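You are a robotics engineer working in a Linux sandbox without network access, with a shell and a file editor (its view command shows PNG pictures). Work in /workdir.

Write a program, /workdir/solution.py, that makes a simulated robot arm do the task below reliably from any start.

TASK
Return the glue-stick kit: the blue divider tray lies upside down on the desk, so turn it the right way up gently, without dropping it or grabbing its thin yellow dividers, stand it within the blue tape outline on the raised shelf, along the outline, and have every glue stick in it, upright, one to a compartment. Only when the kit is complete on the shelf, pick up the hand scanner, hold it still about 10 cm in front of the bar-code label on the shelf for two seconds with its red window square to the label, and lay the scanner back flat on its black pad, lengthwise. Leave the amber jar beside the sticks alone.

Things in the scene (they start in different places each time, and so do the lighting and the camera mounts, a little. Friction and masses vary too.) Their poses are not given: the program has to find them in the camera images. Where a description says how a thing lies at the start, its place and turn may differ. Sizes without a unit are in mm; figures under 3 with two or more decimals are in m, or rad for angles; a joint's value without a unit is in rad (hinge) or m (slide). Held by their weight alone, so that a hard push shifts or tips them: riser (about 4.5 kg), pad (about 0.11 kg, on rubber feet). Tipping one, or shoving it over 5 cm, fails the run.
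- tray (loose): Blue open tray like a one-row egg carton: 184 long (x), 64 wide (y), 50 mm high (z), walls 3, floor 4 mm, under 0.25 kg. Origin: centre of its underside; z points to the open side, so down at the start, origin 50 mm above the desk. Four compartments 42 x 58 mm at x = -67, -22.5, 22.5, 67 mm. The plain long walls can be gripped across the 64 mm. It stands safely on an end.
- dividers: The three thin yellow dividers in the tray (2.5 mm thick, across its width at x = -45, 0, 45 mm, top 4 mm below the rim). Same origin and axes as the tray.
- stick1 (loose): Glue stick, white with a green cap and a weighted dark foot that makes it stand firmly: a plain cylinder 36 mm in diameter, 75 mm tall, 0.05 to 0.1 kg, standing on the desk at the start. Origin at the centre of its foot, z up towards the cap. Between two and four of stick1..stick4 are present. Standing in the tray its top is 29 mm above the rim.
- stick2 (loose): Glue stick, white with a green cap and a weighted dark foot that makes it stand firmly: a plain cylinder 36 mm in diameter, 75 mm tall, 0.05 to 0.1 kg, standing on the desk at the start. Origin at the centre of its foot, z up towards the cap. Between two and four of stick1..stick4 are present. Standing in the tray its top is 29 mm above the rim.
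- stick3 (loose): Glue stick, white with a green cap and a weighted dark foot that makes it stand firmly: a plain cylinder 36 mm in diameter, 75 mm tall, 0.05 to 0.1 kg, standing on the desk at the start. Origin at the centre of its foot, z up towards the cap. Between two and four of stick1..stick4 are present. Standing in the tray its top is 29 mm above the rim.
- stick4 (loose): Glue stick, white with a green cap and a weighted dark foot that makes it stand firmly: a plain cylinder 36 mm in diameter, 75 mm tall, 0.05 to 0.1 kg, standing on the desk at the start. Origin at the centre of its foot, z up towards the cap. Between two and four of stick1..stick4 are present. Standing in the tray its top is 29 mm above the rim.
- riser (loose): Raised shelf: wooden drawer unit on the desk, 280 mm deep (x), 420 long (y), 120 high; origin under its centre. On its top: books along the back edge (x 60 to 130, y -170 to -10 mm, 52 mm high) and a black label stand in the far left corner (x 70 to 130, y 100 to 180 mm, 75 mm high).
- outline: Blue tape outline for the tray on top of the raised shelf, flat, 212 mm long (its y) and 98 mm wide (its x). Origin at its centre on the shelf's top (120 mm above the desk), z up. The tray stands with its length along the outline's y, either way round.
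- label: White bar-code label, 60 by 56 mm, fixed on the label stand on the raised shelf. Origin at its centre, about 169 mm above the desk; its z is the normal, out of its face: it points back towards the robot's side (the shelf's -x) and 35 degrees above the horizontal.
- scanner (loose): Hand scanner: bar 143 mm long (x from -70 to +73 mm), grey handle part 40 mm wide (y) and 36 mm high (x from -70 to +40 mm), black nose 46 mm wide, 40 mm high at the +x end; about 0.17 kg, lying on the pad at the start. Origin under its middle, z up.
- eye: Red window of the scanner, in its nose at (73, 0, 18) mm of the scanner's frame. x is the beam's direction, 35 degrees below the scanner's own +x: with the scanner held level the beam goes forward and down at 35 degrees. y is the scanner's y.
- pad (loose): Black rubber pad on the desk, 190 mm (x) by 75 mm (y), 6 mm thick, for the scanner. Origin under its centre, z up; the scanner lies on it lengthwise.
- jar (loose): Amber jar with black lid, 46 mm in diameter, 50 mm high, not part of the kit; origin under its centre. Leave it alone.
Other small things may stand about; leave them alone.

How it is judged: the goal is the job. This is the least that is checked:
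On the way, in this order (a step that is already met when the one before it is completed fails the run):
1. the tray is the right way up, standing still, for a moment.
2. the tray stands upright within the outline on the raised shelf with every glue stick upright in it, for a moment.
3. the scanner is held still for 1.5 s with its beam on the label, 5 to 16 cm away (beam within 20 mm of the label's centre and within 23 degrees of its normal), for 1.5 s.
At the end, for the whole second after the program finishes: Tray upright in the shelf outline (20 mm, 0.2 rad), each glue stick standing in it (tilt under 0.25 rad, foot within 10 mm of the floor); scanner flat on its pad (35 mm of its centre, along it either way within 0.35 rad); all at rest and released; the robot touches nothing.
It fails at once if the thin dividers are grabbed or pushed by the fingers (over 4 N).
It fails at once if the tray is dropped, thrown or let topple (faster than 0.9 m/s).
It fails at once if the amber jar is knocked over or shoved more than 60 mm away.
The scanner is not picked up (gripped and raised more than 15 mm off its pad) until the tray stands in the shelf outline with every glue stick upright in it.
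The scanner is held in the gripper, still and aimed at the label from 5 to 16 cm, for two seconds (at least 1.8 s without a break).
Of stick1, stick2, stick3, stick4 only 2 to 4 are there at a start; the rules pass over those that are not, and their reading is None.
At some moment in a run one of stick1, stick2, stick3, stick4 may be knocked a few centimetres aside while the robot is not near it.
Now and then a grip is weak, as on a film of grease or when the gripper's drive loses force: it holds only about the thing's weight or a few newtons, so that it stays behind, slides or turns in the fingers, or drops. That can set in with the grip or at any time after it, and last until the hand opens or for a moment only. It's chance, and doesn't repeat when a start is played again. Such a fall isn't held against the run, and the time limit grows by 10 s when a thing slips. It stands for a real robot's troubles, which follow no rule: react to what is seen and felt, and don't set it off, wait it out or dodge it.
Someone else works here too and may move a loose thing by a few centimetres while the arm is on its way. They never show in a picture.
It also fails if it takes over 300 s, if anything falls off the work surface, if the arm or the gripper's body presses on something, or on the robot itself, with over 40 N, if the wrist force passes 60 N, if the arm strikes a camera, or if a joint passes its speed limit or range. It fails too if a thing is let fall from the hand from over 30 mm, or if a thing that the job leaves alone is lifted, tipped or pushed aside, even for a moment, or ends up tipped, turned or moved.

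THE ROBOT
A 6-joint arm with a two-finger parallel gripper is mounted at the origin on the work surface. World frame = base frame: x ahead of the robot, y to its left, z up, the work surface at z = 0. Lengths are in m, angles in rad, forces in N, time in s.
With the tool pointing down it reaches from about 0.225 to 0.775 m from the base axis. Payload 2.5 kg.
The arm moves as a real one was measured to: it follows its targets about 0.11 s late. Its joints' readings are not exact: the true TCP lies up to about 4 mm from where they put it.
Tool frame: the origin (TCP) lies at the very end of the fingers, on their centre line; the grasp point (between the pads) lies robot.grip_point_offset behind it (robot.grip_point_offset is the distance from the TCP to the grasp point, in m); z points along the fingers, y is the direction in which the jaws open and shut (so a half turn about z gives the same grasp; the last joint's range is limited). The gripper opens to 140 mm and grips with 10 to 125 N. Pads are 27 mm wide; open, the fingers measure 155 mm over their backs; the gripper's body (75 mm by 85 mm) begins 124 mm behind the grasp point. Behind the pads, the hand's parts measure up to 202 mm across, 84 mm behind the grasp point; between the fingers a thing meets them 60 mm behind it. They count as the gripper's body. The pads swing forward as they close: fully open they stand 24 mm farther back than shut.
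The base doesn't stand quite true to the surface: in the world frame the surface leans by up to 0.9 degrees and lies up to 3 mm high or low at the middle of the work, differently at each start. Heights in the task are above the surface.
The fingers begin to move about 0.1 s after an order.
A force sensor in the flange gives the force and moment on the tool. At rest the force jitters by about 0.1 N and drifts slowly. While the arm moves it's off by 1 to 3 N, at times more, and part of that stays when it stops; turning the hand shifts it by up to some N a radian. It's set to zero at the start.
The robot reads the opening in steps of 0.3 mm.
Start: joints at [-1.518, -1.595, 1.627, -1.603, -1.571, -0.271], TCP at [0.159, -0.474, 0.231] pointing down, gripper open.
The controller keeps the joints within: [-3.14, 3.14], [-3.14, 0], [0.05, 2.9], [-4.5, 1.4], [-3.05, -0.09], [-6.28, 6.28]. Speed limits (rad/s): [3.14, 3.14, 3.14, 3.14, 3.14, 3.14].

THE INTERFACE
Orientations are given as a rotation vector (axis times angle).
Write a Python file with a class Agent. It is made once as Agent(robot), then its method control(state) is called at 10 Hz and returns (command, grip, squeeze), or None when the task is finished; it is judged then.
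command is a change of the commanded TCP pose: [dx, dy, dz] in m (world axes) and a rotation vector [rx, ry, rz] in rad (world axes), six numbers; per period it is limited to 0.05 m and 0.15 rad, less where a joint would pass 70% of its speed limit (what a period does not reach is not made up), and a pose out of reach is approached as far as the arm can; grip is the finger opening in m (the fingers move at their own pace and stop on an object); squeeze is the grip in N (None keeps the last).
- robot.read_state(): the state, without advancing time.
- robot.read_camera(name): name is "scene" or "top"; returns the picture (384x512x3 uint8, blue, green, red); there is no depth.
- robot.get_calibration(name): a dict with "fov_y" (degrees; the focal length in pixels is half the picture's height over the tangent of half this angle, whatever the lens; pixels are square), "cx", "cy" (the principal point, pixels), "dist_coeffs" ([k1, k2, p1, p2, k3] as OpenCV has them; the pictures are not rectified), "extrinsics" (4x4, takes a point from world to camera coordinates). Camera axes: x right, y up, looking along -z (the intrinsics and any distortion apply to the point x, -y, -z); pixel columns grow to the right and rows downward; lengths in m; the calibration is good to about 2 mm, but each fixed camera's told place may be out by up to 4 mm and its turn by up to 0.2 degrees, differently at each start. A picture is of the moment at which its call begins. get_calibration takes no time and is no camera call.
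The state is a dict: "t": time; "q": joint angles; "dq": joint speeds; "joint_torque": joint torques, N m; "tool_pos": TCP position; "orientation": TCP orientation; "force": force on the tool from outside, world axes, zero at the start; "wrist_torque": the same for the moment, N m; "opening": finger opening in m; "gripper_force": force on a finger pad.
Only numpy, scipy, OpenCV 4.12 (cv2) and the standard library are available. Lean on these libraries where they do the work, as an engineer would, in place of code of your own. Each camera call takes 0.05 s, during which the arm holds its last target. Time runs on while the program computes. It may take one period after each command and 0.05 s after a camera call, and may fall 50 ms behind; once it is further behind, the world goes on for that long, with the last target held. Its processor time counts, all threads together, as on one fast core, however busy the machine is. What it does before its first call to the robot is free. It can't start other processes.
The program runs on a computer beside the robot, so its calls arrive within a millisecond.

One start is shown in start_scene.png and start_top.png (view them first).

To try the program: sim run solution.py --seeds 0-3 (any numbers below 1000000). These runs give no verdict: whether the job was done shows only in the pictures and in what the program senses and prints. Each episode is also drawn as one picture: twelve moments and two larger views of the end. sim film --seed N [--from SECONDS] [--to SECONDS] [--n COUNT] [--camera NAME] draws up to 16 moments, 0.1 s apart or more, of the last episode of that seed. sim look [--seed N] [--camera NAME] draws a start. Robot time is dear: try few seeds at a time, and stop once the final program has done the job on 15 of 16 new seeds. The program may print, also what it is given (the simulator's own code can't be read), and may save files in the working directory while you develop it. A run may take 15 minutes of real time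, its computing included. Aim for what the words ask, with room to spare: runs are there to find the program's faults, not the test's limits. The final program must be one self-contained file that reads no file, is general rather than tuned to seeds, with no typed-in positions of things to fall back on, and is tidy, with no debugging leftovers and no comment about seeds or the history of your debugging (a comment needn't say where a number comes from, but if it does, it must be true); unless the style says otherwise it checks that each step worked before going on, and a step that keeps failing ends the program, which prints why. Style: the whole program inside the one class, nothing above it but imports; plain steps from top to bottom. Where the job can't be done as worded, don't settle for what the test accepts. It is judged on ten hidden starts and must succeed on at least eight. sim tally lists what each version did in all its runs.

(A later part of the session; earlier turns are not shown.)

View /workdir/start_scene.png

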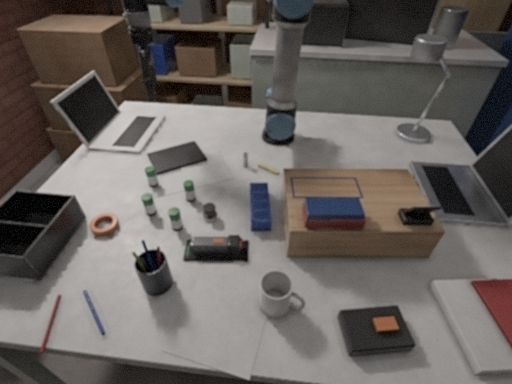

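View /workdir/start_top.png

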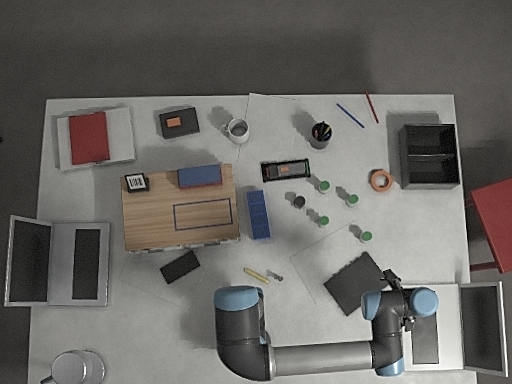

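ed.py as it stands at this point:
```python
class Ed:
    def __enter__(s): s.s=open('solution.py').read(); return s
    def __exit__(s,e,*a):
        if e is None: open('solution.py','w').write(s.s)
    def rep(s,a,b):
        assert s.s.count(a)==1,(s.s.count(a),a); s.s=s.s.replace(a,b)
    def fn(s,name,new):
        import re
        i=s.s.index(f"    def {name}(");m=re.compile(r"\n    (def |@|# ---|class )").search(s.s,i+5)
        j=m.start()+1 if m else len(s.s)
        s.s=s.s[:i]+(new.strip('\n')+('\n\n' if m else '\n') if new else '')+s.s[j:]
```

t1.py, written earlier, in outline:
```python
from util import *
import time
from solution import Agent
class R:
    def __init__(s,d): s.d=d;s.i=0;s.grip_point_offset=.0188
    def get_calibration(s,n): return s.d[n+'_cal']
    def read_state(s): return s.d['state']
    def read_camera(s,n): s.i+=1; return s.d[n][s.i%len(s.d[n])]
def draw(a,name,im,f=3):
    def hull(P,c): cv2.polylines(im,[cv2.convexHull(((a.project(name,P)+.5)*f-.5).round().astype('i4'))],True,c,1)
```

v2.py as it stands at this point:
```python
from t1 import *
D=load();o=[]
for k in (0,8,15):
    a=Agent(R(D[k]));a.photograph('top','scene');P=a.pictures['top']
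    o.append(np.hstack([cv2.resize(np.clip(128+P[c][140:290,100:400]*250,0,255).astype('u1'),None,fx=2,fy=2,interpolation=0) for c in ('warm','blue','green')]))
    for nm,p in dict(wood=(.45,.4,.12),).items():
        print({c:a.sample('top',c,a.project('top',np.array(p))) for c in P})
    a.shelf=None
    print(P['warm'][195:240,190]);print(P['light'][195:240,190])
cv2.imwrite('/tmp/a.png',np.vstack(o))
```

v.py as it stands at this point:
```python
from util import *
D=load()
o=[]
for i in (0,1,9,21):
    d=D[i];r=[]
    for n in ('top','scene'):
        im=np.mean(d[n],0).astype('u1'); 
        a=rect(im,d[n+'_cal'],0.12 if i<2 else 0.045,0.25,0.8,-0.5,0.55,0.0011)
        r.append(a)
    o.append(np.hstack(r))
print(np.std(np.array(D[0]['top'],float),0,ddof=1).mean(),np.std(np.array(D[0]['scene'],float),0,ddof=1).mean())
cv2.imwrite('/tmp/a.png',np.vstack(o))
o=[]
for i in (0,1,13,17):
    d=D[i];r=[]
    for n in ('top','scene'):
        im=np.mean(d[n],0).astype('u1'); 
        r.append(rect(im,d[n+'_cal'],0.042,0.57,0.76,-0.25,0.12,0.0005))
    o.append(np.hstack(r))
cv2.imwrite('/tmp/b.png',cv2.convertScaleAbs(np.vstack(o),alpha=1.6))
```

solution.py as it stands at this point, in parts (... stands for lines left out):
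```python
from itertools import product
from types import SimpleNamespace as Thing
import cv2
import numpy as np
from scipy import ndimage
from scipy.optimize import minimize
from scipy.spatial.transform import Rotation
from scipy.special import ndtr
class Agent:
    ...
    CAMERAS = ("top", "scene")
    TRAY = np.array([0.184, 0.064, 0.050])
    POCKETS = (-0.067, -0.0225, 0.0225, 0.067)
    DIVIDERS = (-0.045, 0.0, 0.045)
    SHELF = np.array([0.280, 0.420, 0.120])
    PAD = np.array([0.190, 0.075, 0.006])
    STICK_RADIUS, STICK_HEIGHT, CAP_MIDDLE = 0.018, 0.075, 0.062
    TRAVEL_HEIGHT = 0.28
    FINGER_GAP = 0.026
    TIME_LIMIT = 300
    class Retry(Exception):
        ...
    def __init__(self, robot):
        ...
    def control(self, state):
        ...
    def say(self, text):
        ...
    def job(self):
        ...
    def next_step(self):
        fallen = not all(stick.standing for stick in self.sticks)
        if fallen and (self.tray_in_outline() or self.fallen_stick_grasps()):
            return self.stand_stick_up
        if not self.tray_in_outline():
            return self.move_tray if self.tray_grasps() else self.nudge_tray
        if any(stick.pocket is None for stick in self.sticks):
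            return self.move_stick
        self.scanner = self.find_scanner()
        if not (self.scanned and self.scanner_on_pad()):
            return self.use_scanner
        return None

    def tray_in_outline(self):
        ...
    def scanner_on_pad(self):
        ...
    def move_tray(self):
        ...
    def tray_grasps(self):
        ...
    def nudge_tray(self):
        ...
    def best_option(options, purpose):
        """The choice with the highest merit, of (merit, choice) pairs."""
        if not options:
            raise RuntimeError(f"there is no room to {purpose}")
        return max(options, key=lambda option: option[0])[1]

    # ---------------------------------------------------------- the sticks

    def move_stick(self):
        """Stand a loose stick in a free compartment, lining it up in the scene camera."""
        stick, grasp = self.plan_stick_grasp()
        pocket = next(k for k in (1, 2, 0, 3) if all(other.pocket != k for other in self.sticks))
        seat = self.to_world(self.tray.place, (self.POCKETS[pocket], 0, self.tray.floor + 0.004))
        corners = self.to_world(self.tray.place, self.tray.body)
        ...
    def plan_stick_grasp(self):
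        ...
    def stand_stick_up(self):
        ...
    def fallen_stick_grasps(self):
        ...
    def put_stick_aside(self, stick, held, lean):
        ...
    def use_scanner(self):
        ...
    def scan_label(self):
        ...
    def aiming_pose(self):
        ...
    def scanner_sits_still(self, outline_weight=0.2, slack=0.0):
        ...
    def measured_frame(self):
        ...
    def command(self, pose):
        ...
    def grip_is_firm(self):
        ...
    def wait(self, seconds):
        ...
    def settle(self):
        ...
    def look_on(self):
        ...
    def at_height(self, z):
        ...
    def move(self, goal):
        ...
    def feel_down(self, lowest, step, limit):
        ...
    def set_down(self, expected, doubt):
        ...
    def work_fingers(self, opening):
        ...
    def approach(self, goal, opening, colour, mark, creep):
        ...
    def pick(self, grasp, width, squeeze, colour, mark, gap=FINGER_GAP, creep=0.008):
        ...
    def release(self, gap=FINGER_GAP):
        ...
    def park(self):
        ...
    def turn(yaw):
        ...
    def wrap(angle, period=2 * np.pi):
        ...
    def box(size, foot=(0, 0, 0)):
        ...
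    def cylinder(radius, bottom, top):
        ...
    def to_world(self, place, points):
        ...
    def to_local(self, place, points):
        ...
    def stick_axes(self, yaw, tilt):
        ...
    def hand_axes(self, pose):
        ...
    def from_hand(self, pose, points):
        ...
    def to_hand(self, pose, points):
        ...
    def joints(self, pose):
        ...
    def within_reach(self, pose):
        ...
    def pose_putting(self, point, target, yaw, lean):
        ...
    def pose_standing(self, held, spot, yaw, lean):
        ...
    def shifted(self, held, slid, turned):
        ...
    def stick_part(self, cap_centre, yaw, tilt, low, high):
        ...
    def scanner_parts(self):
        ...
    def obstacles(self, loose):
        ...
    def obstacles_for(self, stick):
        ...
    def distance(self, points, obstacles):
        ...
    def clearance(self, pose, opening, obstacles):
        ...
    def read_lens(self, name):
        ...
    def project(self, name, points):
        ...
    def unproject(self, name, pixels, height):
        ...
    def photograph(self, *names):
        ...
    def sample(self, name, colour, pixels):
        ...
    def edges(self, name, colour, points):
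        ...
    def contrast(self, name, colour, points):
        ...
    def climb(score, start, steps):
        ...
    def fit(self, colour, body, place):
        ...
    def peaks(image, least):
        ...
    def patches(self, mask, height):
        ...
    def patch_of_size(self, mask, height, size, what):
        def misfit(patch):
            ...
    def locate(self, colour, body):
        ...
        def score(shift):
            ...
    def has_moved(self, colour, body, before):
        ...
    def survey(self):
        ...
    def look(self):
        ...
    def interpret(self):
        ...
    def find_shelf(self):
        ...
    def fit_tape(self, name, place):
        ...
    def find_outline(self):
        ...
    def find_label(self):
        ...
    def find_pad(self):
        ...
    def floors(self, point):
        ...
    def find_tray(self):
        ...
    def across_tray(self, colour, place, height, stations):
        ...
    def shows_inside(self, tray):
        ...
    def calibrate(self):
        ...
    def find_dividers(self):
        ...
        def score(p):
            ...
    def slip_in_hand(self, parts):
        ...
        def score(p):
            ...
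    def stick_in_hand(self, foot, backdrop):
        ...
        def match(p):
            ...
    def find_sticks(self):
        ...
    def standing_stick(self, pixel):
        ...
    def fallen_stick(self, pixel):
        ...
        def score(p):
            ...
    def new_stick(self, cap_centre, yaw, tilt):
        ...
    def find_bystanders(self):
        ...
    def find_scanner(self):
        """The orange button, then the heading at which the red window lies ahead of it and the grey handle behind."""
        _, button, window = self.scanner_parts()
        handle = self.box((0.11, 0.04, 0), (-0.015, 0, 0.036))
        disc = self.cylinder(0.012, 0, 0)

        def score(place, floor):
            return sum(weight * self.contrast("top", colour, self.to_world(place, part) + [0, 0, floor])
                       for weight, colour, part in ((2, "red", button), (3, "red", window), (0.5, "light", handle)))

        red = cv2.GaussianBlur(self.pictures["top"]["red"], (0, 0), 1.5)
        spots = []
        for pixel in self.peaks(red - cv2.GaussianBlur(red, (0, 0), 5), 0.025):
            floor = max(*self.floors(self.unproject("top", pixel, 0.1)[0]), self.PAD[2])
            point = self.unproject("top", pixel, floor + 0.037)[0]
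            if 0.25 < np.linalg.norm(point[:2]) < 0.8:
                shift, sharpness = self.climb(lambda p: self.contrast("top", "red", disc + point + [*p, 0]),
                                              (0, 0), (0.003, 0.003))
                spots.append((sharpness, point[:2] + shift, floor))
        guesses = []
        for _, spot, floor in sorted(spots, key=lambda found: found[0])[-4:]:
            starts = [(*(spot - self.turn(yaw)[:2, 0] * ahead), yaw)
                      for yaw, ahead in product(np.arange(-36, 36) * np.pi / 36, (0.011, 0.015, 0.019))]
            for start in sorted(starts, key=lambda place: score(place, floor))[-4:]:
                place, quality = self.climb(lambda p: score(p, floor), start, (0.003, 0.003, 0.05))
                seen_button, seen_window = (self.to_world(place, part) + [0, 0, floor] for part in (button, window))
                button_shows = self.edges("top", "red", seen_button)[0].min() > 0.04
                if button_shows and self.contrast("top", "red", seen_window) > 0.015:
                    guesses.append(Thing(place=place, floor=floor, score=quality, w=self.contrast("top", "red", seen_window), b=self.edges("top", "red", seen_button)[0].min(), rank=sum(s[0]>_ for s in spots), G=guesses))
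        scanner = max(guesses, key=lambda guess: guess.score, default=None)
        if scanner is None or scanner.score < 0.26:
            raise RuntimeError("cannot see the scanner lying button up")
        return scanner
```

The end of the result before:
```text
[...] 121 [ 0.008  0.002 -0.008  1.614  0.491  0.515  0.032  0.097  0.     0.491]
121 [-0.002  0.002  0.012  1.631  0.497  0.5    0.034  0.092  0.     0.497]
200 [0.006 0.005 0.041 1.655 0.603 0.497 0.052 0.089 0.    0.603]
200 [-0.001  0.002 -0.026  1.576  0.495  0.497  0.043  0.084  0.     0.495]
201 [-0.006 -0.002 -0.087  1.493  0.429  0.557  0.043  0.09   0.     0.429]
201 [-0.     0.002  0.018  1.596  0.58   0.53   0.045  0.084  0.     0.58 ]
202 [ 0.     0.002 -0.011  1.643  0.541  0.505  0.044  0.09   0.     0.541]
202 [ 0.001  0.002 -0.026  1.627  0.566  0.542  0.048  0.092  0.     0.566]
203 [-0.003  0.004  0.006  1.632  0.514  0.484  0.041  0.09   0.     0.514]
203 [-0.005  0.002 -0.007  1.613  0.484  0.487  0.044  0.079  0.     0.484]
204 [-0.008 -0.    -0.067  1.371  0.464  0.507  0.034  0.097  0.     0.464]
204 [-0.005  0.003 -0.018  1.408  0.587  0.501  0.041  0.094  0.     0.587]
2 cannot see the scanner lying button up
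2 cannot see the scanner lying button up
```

```bash
cd /workdir && cat > e6.py <<'EOF'
from ed import Ed
with Ed() as e:
    e.rep(''', w=self.contrast("top", "red", seen_window), b=self.edges("top", "red", seen_button)[0].min(), rank=sum(s[0]>_ for s in spots), G=guesses))''','))')
    e.rep("seen_window) > 0.015","seen_window) > 0.007")
    e.rep("found[0])[-4:]","found[0])[-3:]")
EOF
python3 e6.py; : > films.txt; for s in 317 319 $(seq 400 415); do T=$(grep -o "ran ([0-9.]*" final/$s.txt | tr -dc '0-9.'); sim film --seed $s --from 0 --to $T --n 2 --camera top | sed 's/picture: //' >> films.txt; done; cat > t13.py <<'EOF'
import cv2,numpy as np
o=[]
for f in open('films.txt').read().split():
    im=cv2.imread(f).astype('f4');w=im.shape[1]//2;a,b=(cv2.GaussianBlur(x,(0,0),.8) for x in (im[:,:w],im[:,w:]))
    d=np.clip(128+2.5*(b*np.median(a)/np.median(b)-a),0,255).astype('u1')[100:360,100:520].copy()
    cv2.putText(d,f[-7:-4],(5,20),0,.7,(0,255,255),2);o.append(d)
cv2.imwrite('/tmp/a.png',np.vstack([np.hstack(o[i:i+3]) for i in range(0,9,3)]))
cv2.imwrite('/tmp/b.png',np.vstack([np.hstack(o[i:i+3]) for i in range(9,18,3)]))
EOF
python3 t13.py
```

View /tmp/a.png

View /tmp/b.png

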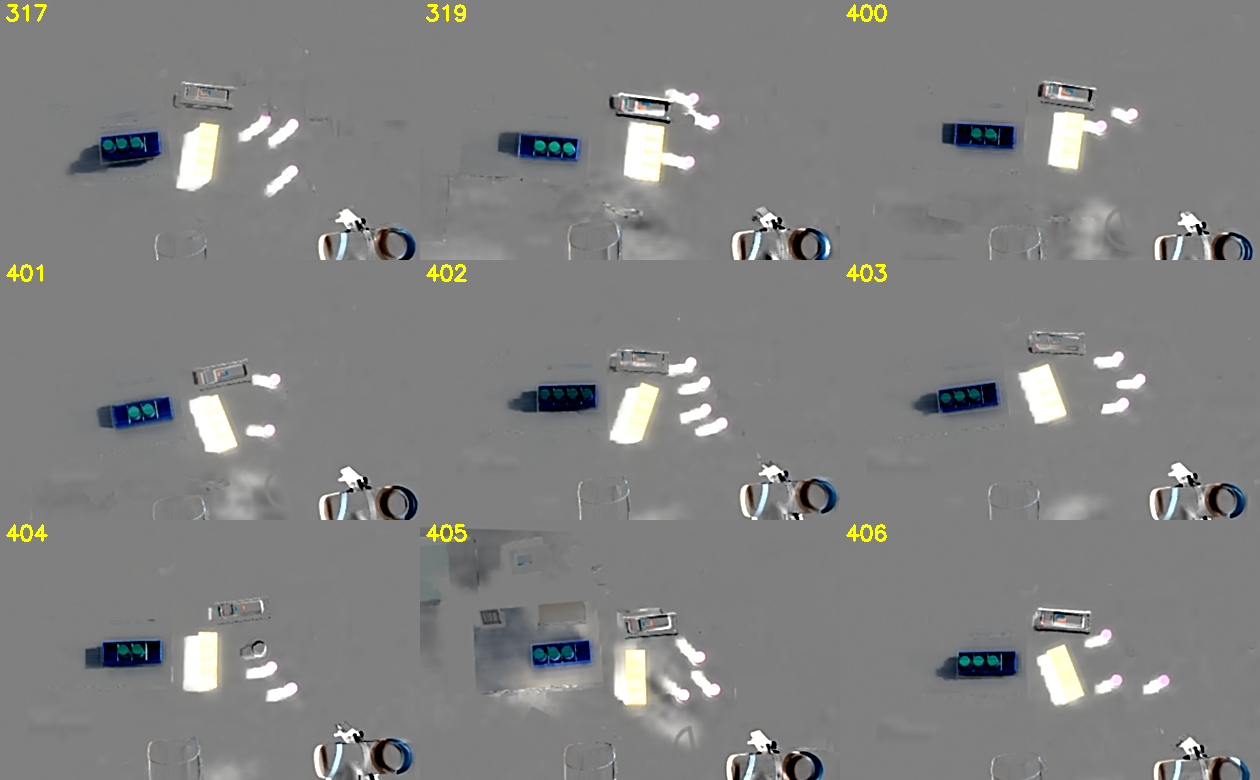

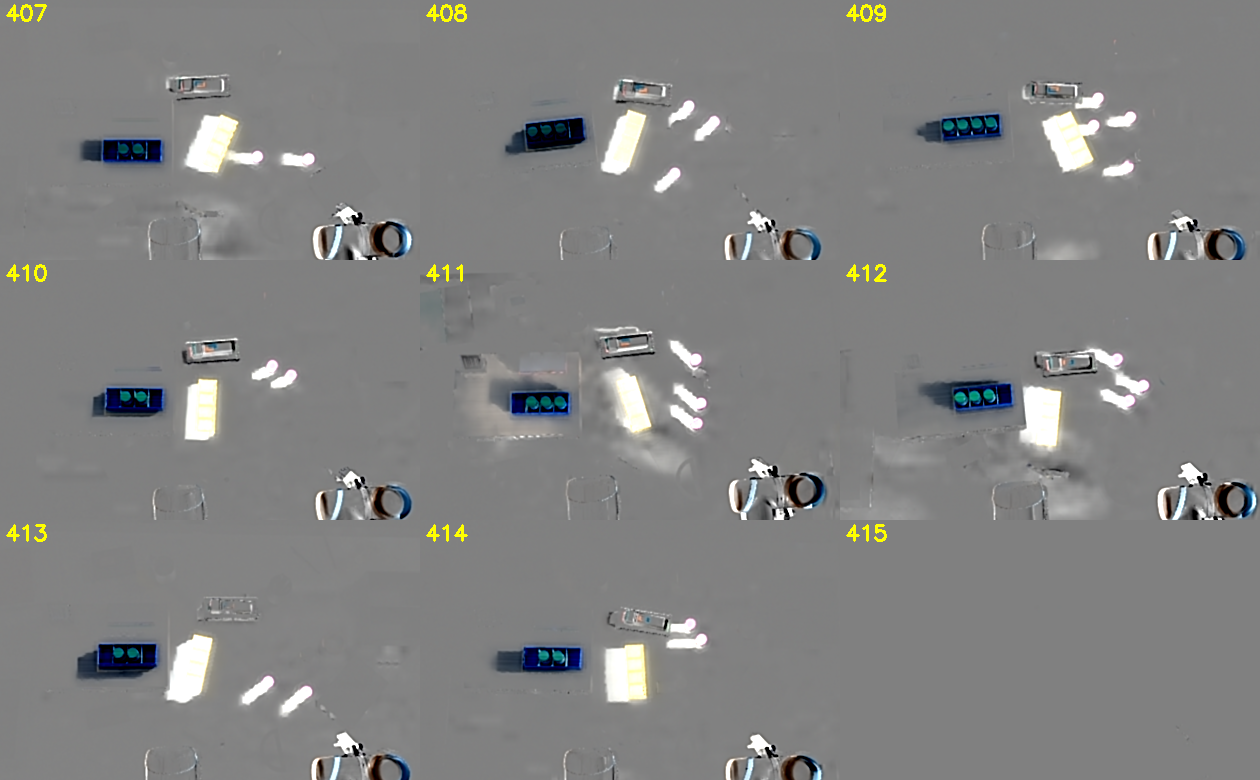

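```bash
cd /workdir && sim film --seed 404 --from 60 --to 75 --n 2 --camera top; for p in "0 58" "70.9 72.5" "72.5 140"; do set -- $p; sim film --seed 404 --from $1 --to $2 --n 2 --camera scene; done | sed 's/picture: //' > f404.txt; python3 - <<'EOF'
import cv2,numpy as np
o=[]
for f in open('f404.txt').read().split():
    im=cv2.imread(f);w=600
    a,b=im[150:290,140:340],im[150:290,740:940]
    d=np.clip(128+3*(b.astype('f4')-a),0,255).astype('u1')
    o.append(cv2.resize(np.hstack([a,b,d]),None,fx=2,fy=2,interpolation=cv2.INTER_CUBIC))
cv2.imwrite('/tmp/a.png',np.vstack(o))
EOF
```

View /tmp/a.png

```text
picture: /workdir/pics/part_30_404.png
```

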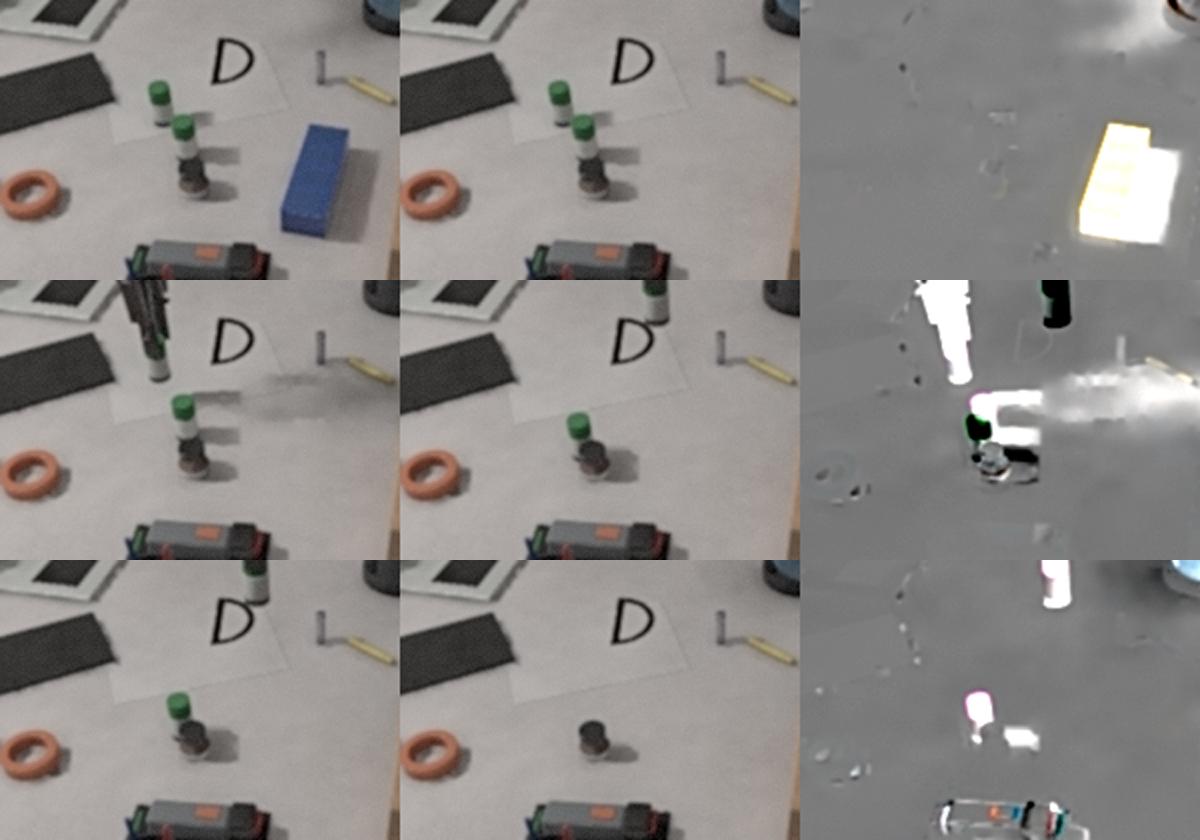

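```bash
cd /workdir && awk 'length>120{print NR": "$0}' solution.py; tail -36 solution.py; python3 - <<'EOF'
from t1 import *
for d in load()[:3]+load('data2/*.pk'):
    a=Agent(R(d));a.survey();print(a.find_scanner(),a.pad)
EOF
batch(){ for s in "$@"; do sim run solution.py --seeds $s > final/$s.txt 2>&1 & done; wait; }; batch 500 501 502 503; batch 504 505 506 507; cat final/50[0-7].txt | grep -v "printed:\|1 run\|s  move_\|drawn"; sim tally solution.py | tail -1
```

```text
                things.append(Thing(place=patch.place, size=np.array([0.11, 0.11, 0.17]), floor=0, round=True))
        return things

    def find_scanner(self):
        """The orange button, then the heading at which the red window lies ahead of it and the grey handle behind."""
        _, button, window = self.scanner_parts()
        handle = self.box((0.11, 0.04, 0), (-0.015, 0, 0.036))
        disc = self.cylinder(0.012, 0, 0)

        def score(place, floor):
            return sum(weight * self.contrast("top", colour, self.to_world(place, part) + [0, 0, floor])
                       for weight, colour, part in ((2, "red", button), (3, "red", window), (0.5, "light", handle)))

        red = cv2.GaussianBlur(self.pictures["top"]["red"], (0, 0), 1.5)
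        spots = []
        for pixel in self.peaks(red - cv2.GaussianBlur(red, (0, 0), 5), 0.025):
            floor = max(*self.floors(self.unproject("top", pixel, 0.1)[0]), self.PAD[2])
            point = self.unproject("top", pixel, floor + 0.037)[0]
            if 0.25 < np.linalg.norm(point[:2]) < 0.8:
                shift, sharpness = self.climb(lambda p: self.contrast("top", "red", disc + point + [*p, 0]),
                                              (0, 0), (0.003, 0.003))
                spots.append((sharpness, point[:2] + shift, floor))
        guesses = []
        for _, spot, floor in sorted(spots, key=lambda found: found[0])[-3:]:
            starts = [(*(spot - self.turn(yaw)[:2, 0] * ahead), yaw)
                      for yaw, ahead in product(np.arange(-36, 36) * np.pi / 36, (0.011, 0.015, 0.019))]
            for start in sorted(starts, key=lambda place: score(place, floor))[-4:]:
                place, quality = self.climb(lambda p: score(p, floor), start, (0.003, 0.003, 0.05))
                seen_button, seen_window = (self.to_world(place, part) + [0, 0, floor] for part in (button, window))
                button_shows = self.edges("top", "red", seen_button)[0].min() > 0.04
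                if button_shows and self.contrast("top", "red", seen_window) > 0.007:
                    guesses.append(Thing(place=place, floor=floor, score=quality))
        scanner = max(guesses, key=lambda guess: guess.score, default=None)
        if scanner is None or scanner.score < 0.26:
            raise RuntimeError("cannot see the scanner lying button up")
        return scanner
namespace(place=array([ 0.674, -0.111,  1.666]), floor=np.float64(0.006), score=np.float64(0.542405326973963)) [ 0.676 -0.105  1.621]
namespace(place=array([ 0.62 , -0.184,  1.54 ]), floor=np.float64(0.006), score=np.float64(0.5402863841175372)) [ 0.627 -0.181  1.579]
namespace(place=array([ 0.703, -0.14 ,  1.639]), floor=np.float64(0.006), score=np.float64(0.49756830574121963)) [ 0.707 -0.137  1.707]
namespace(place=array([ 0.681, -0.108,  1.541]), floor=np.float64(0.006), score=np.float64(0.427450770305757)) [ 0.681 -0.112  1.569]
seed 500: ran (185.34 s, 10.64 s of it while the program computed)
  peaks (forces smoothed over 0.04 s; joint_speed as a share of its limit): {'wrist_N': 13.16, 'joint_speed': 0.53}; upsets: ['tray was moved 22 mm at 4.8 s']
      5.8 s  it has been moved
     50.3 s  the tray has shifted in the hand
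    150.2 s  use_scanner
    182.6 s  done: 4 sticks in the tray, label scanned, scanner on its pad
seed 501: ran (179.36 s, 9.51 s of it while the program computed)
  peaks (forces smoothed over 0.04 s; joint_speed as a share of its limit): {'wrist_N': 8.87, 'joint_speed': 0.54}; upsets: ['stick4 knocked at 13.1 s']
    144.9 s  use_scanner
    176.6 s  done: 4 sticks in the tray, label scanned, scanner on its pad
seed 502: ran (192.29 s, 10.14 s of it while the program computed)
  peaks (forces smoothed over 0.04 s; joint_speed as a share of its limit): {'wrist_N': 12.92, 'joint_speed': 0.54}; upsets: ['tray was moved 20 mm at 3.8 s', 'stick1 knocked at 53.7 s']
      5.9 s  it has been moved
     14.4 s  it has been moved
    158.0 s  use_scanner
    189.6 s  done: 4 sticks in the tray, label scanned, scanner on its pad
seed 503: ran (186.47 s, 10.87 s of it while the program computed)
  peaks (forces smoothed over 0.04 s; joint_speed as a share of its limit): {'wrist_N': 12.78, 'joint_speed': 0.53}; upsets: ['stick4 knocked at 53.8 s']
     57.1 s  the fingers met something on the way down
    152.3 s  use_scanner
    183.8 s  done: 4 sticks in the tray, label scanned, scanner on its pad
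seed 504: ran (189.82 s, 10.52 s of it while the program computed)
  peaks (forces smoothed over 0.04 s; joint_speed as a share of its limit): {'wrist_N': 13.25, 'joint_speed': 0.54}; upsets: ['stick1 knocked at 51.5 s']
      5.8 s  it has been moved
    152.0 s  use_scanner
    163.2 s  the grip is weak: setting down and gripping again
    187.1 s  done: 4 sticks in the tray, label scanned, scanner on its pad
seed 505: ran (160.67 s, 9.38 s of it while the program computed)
  peaks (forces smoothed over 0.04 s; joint_speed as a share of its limit): {'wrist_N': 12.21, 'joint_speed': 0.52}; upsets: ['stick4 knocked at 26.0 s']
      6.4 s  it has been moved
     48.8 s  the tray has shifted in the hand
    125.9 s  use_scanner
    157.9 s  done: 3 sticks in the tray, label scanned, scanner on its pad
seed 506: ran (181.98 s, 9.78 s of it while the program computed)
  peaks (forces smoothed over 0.04 s; joint_speed as a share of its limit): {'wrist_N': 12.17, 'joint_speed': 0.53}; upsets: ['tray was moved 34 mm at 3.7 s', 'stick4 knocked at 34.0 s']
      5.1 s  it has been moved
    147.4 s  use_scanner
    179.2 s  done: 4 sticks in the tray, label scanned, scanner on its pad
seed 507: ran (176.63 s, 9.18 s of it while the program computed)
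  peaks (forces smoothed over 0.04 s; joint_speed as a share of its limit): {'wrist_N': 12.61, 'joint_speed': 0.53}; upsets: ['stick3 knocked at 14.9 s']
     14.8 s  the tray has shifted in the hand
     39.5 s  the tray has shifted in the hand
     41.0 s  the tray has shifted in the hand
     57.4 s  the grip is weak: setting down and gripping again
    142.9 s  use_scanner
    173.9 s  done: 4 sticks in the tray, label scanned, scanner on its pad
version 26, solution.py as it stands: 8 runs, on seeds 500-507; peak wrist force 13 N, highest fall 1 mm, largest shift of a thing to be left alone 0 mm
```

```bash
cd /workdir && batch(){ for s in "$@"; do sim run solution.py --seeds $s > final/$s.txt 2>&1 & done; wait; }; batch 508 509 510 511; batch 512 513 514 515; cat final/50[89].txt final/51[0-5].txt | grep -v "printed:\|1 run\|s  move_\|drawn"; sim tally solution.py | tail -1; sim film --seed 503 --from 53 --to 59 --n 9 --camera scene
```

```text
seed 508: ran (158.02 s, 9.22 s of it while the program computed)
  peaks (forces smoothed over 0.04 s; joint_speed as a share of its limit): {'wrist_N': 11.48, 'joint_speed': 0.53}; upsets: ['tray was moved 34 mm at 4.2 s']
      5.1 s  it has been moved
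     22.8 s  the tray has shifted in the hand
    124.0 s  use_scanner
    155.4 s  done: 3 sticks in the tray, label scanned, scanner on its pad
seed 509: ran (128.08 s, 7.23 s of it while the program computed)
  peaks (forces smoothed over 0.04 s; joint_speed as a share of its limit): {'wrist_N': 9.19, 'joint_speed': 0.53}; upsets: ['stick1 knocked at 17.8 s']
     39.0 s  the tray has shifted in the hand
     40.5 s  the tray has shifted in the hand
     94.5 s  use_scanner
    125.5 s  done: 2 sticks in the tray, label scanned, scanner on its pad
seed 510: ran (133.31 s, 7.66 s of it while the program computed)
  peaks (forces smoothed over 0.04 s; joint_speed as a share of its limit): {'wrist_N': 12.09, 'joint_speed': 0.52}; upsets: ['stick4 knocked at 42.3 s']
     98.6 s  use_scanner
    130.7 s  done: 2 sticks in the tray, label scanned, scanner on its pad
seed 511: ran (171.96 s, 10.31 s of it while the program computed)
  peaks (forces smoothed over 0.04 s; joint_speed as a share of its limit): {'wrist_N': 11.84, 'joint_speed': 0.53}
    137.4 s  use_scanner
    169.2 s  done: 4 sticks in the tray, label scanned, scanner on its pad
seed 512: ran (179.75 s, 9.4 s of it while the program computed)
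  peaks (forces smoothed over 0.04 s; joint_speed as a share of its limit): {'wrist_N': 10.94, 'joint_speed': 0.54}; upsets: ['stick2 knocked at 51.8 s']
    146.0 s  use_scanner
    177.0 s  done: 4 sticks in the tray, label scanned, scanner on its pad
seed 513: ran (163.76 s, 9.56 s of it while the program computed)
  peaks (forces smoothed over 0.04 s; joint_speed as a share of its limit): {'wrist_N': 10.64, 'joint_speed': 0.53}; upsets: ['tray was moved 31 mm at 3.9 s']
      5.6 s  it has been moved
    129.7 s  use_scanner
    161.0 s  done: 3 sticks in the tray, label scanned, scanner on its pad
seed 514: ran (176.34 s, 9.59 s of it while the program computed)
  peaks (forces smoothed over 0.04 s; joint_speed as a share of its limit): {'wrist_N': 11.43, 'joint_speed': 0.53}
     40.8 s  the tray has shifted in the hand
    140.4 s  use_scanner
    151.1 s  the grip is weak: setting down and gripping again
    173.7 s  done: 4 sticks in the tray, label scanned, scanner on its pad
seed 515: ran (147.63 s, 8.28 s of it while the program computed)
  peaks (forces smoothed over 0.04 s; joint_speed as a share of its limit): {'wrist_N': 11.98, 'joint_speed': 0.53}; upsets: ['stick3 knocked at 39.2 s']
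    113.5 s  use_scanner
    144.9 s  done: 3 sticks in the tray, label scanned, scanner on its pad
version 26, solution.py as it stands: 16 runs, on seeds 500-515; peak wrist force 13 N, highest fall 1 mm, largest shift of a thing to be left alone 0 mm
picture: /workdir/pics/part_34_503.png
```

```bash
cd /workdir && python3 - <<'EOF'
import cv2,re,numpy as np
o=[]
for s in range(500,516):
    f=re.search(r'picture: (\S+)',open(f'final/{s}.txt').read())[1];im=cv2.imread(f)
    c=cv2.resize(im[815:1005,120:450],None,fx=2,fy=2,interpolation=cv2.INTER_CUBIC);c=cv2.convertScaleAbs(c,alpha=1.2)
    cv2.putText(c,str(s),(5,25),0,.8,(0,255,255),2);o.append(c)
for k in (0,1): cv2.imwrite(f'/tmp/e{k}.png',np.vstack([np.hstack(o[i:i+2]) for i in range(8*k,8*k+8,2)]))
EOF
grep -c "move_stick" final/5*.txt | tr '\n' ' '
```

View /tmp/e0.png

View /tmp/e1.png

View /workdir/pics/part_34_503.png

```text
final/500.txt:4 final/501.txt:4 final/502.txt:4 final/503.txt:5 final/504.txt:4 final/505.txt:3 final/506.txt:4 final/507.txt:4 final/508.txt:3 final/509.txt:2 final/510.txt:2 final/511.txt:4 final/512.txt:4 final/513.txt:3 final/514.txt:4 final/515.txt:3
```

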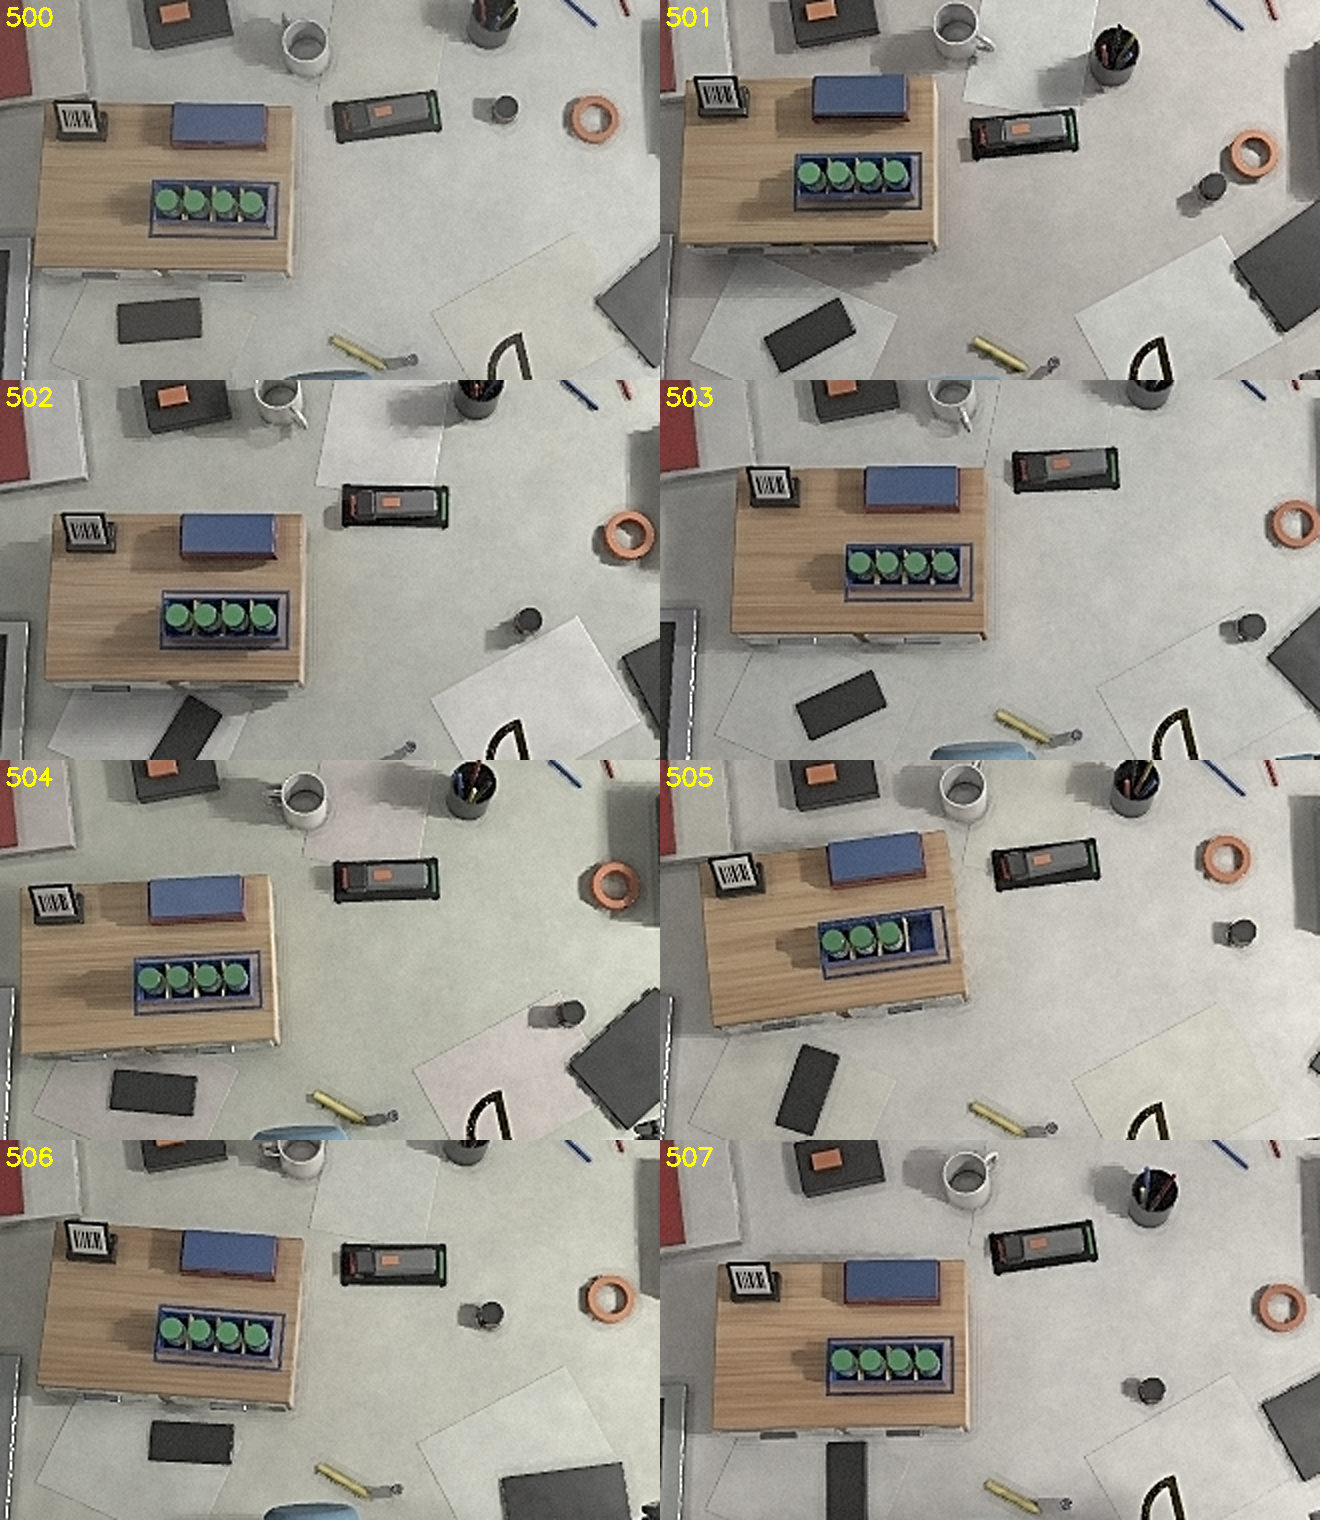

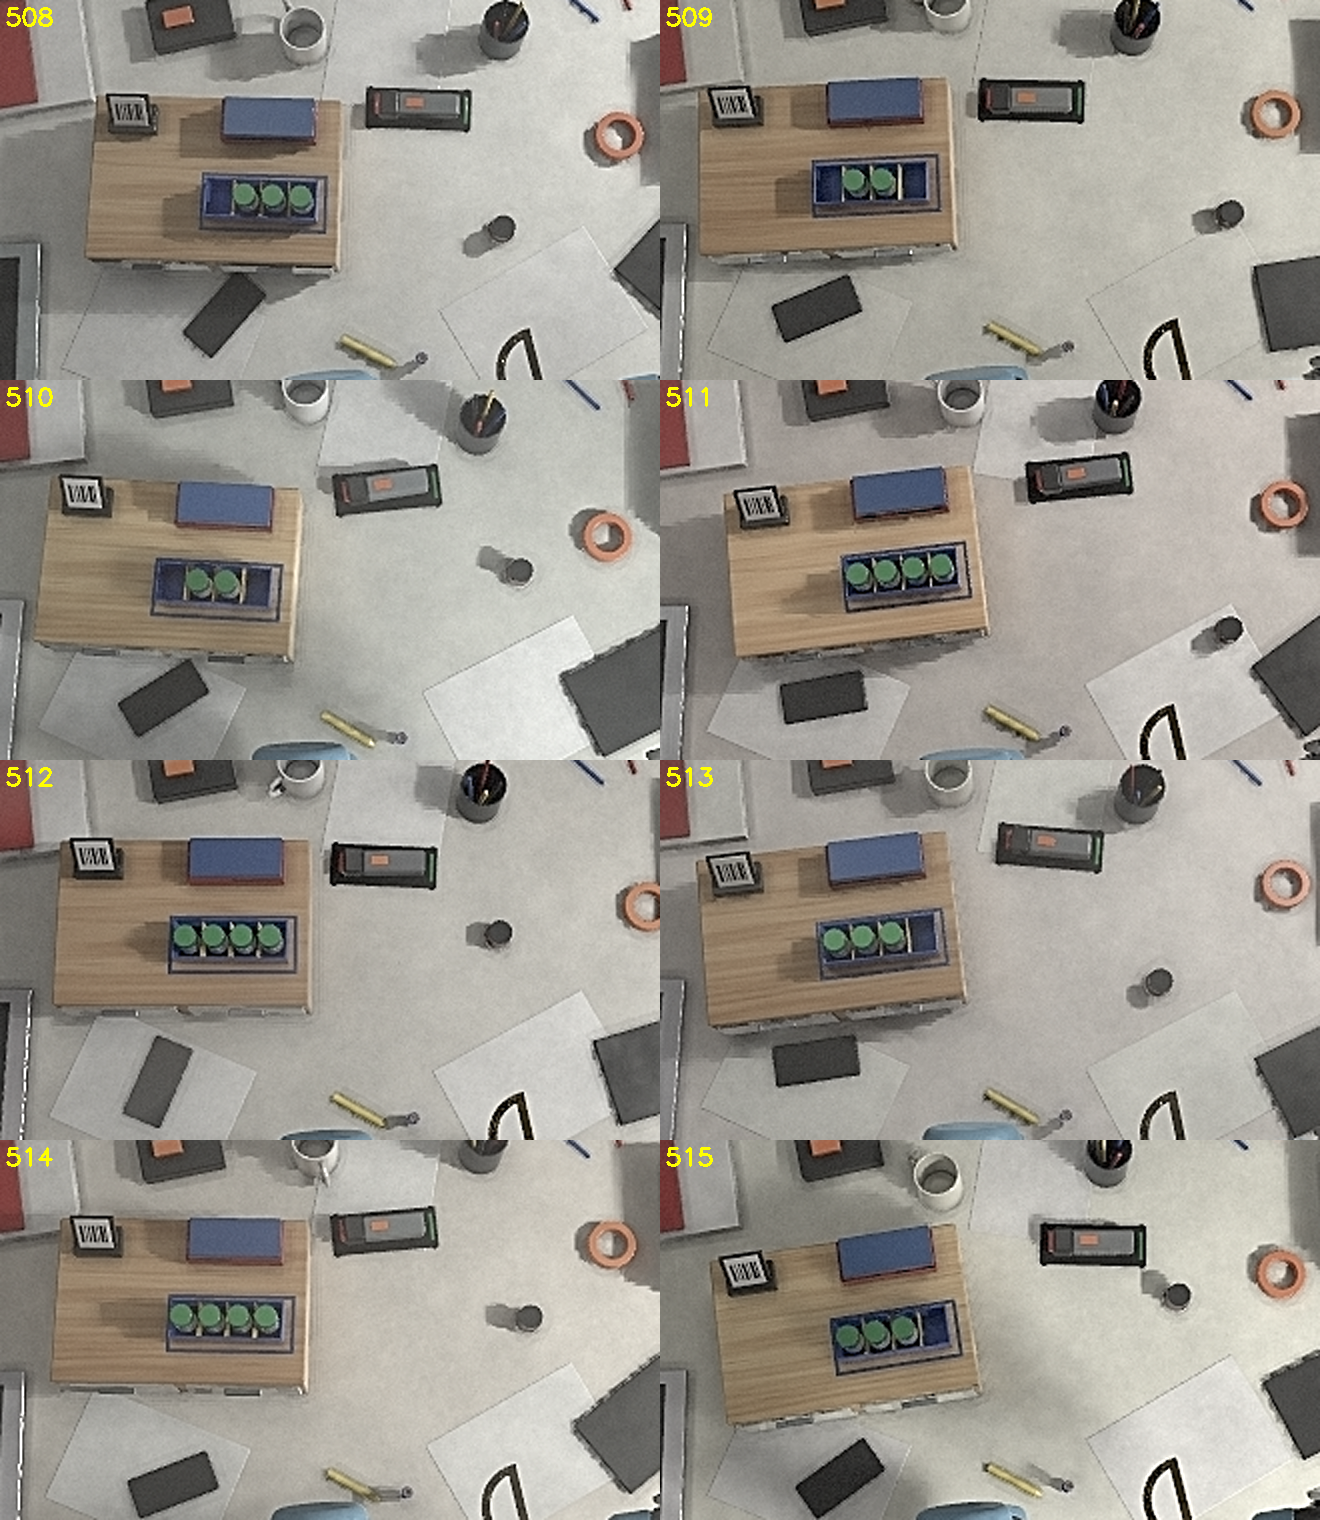

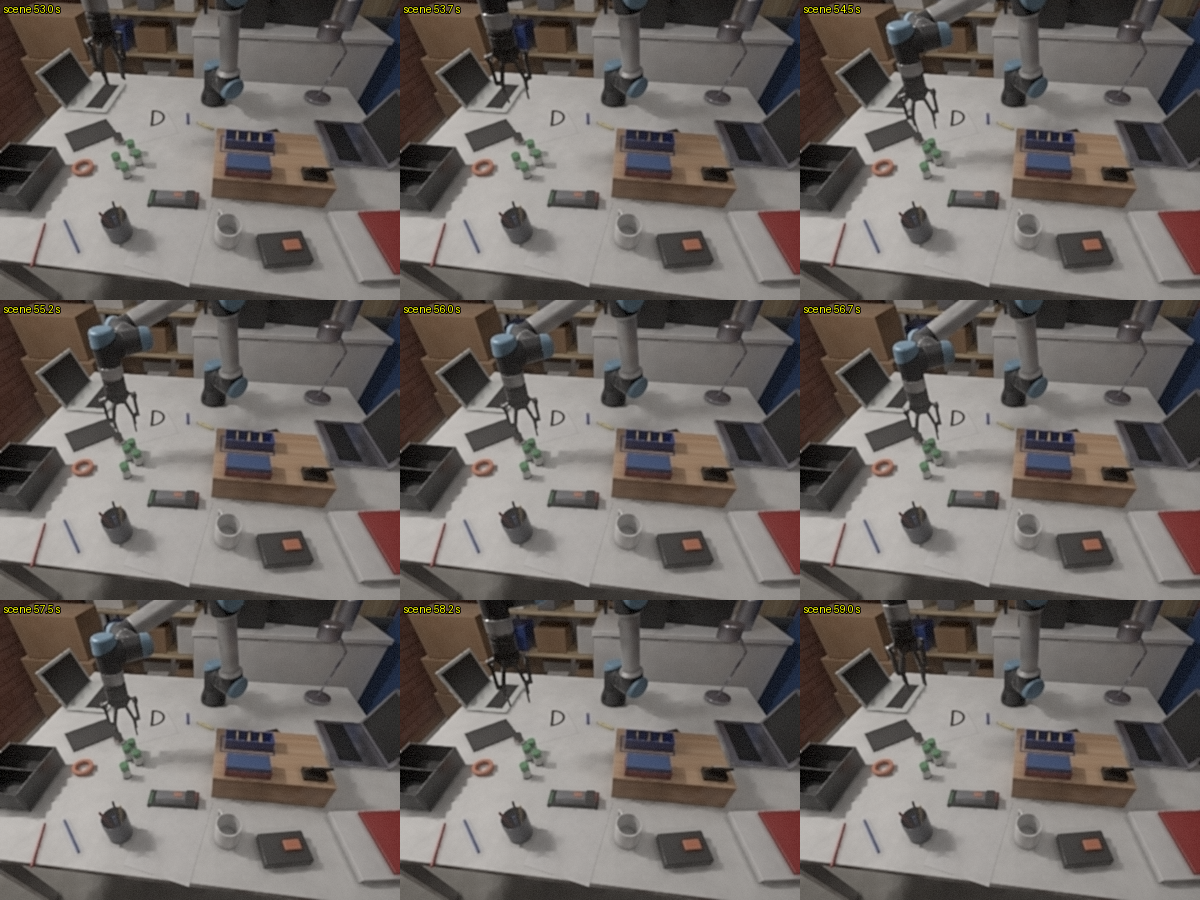

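```bash
cd /workdir && grep -n -i "dbg\|seed\|debug\|open(\|pickle" solution.py; grep -n "^[^ ]" solution.py; wc -l solution.py; sim tally solution.py | tail -1
```

```text
1:from itertools import product
2:from types import SimpleNamespace as Thing
4:import cv2
5:import numpy as np
6:from scipy import ndimage
7:from scipy.optimize import minimize
8:from scipy.spatial.transform import Rotation
9:from scipy.special import ndtr
12:class Agent:
1031 solution.py
version 26, solution.py as it stands: 16 runs, on seeds 500-515; peak wrist force 13 N, highest fall 1 mm, largest shift of a thing to be left alone 0 mm
```

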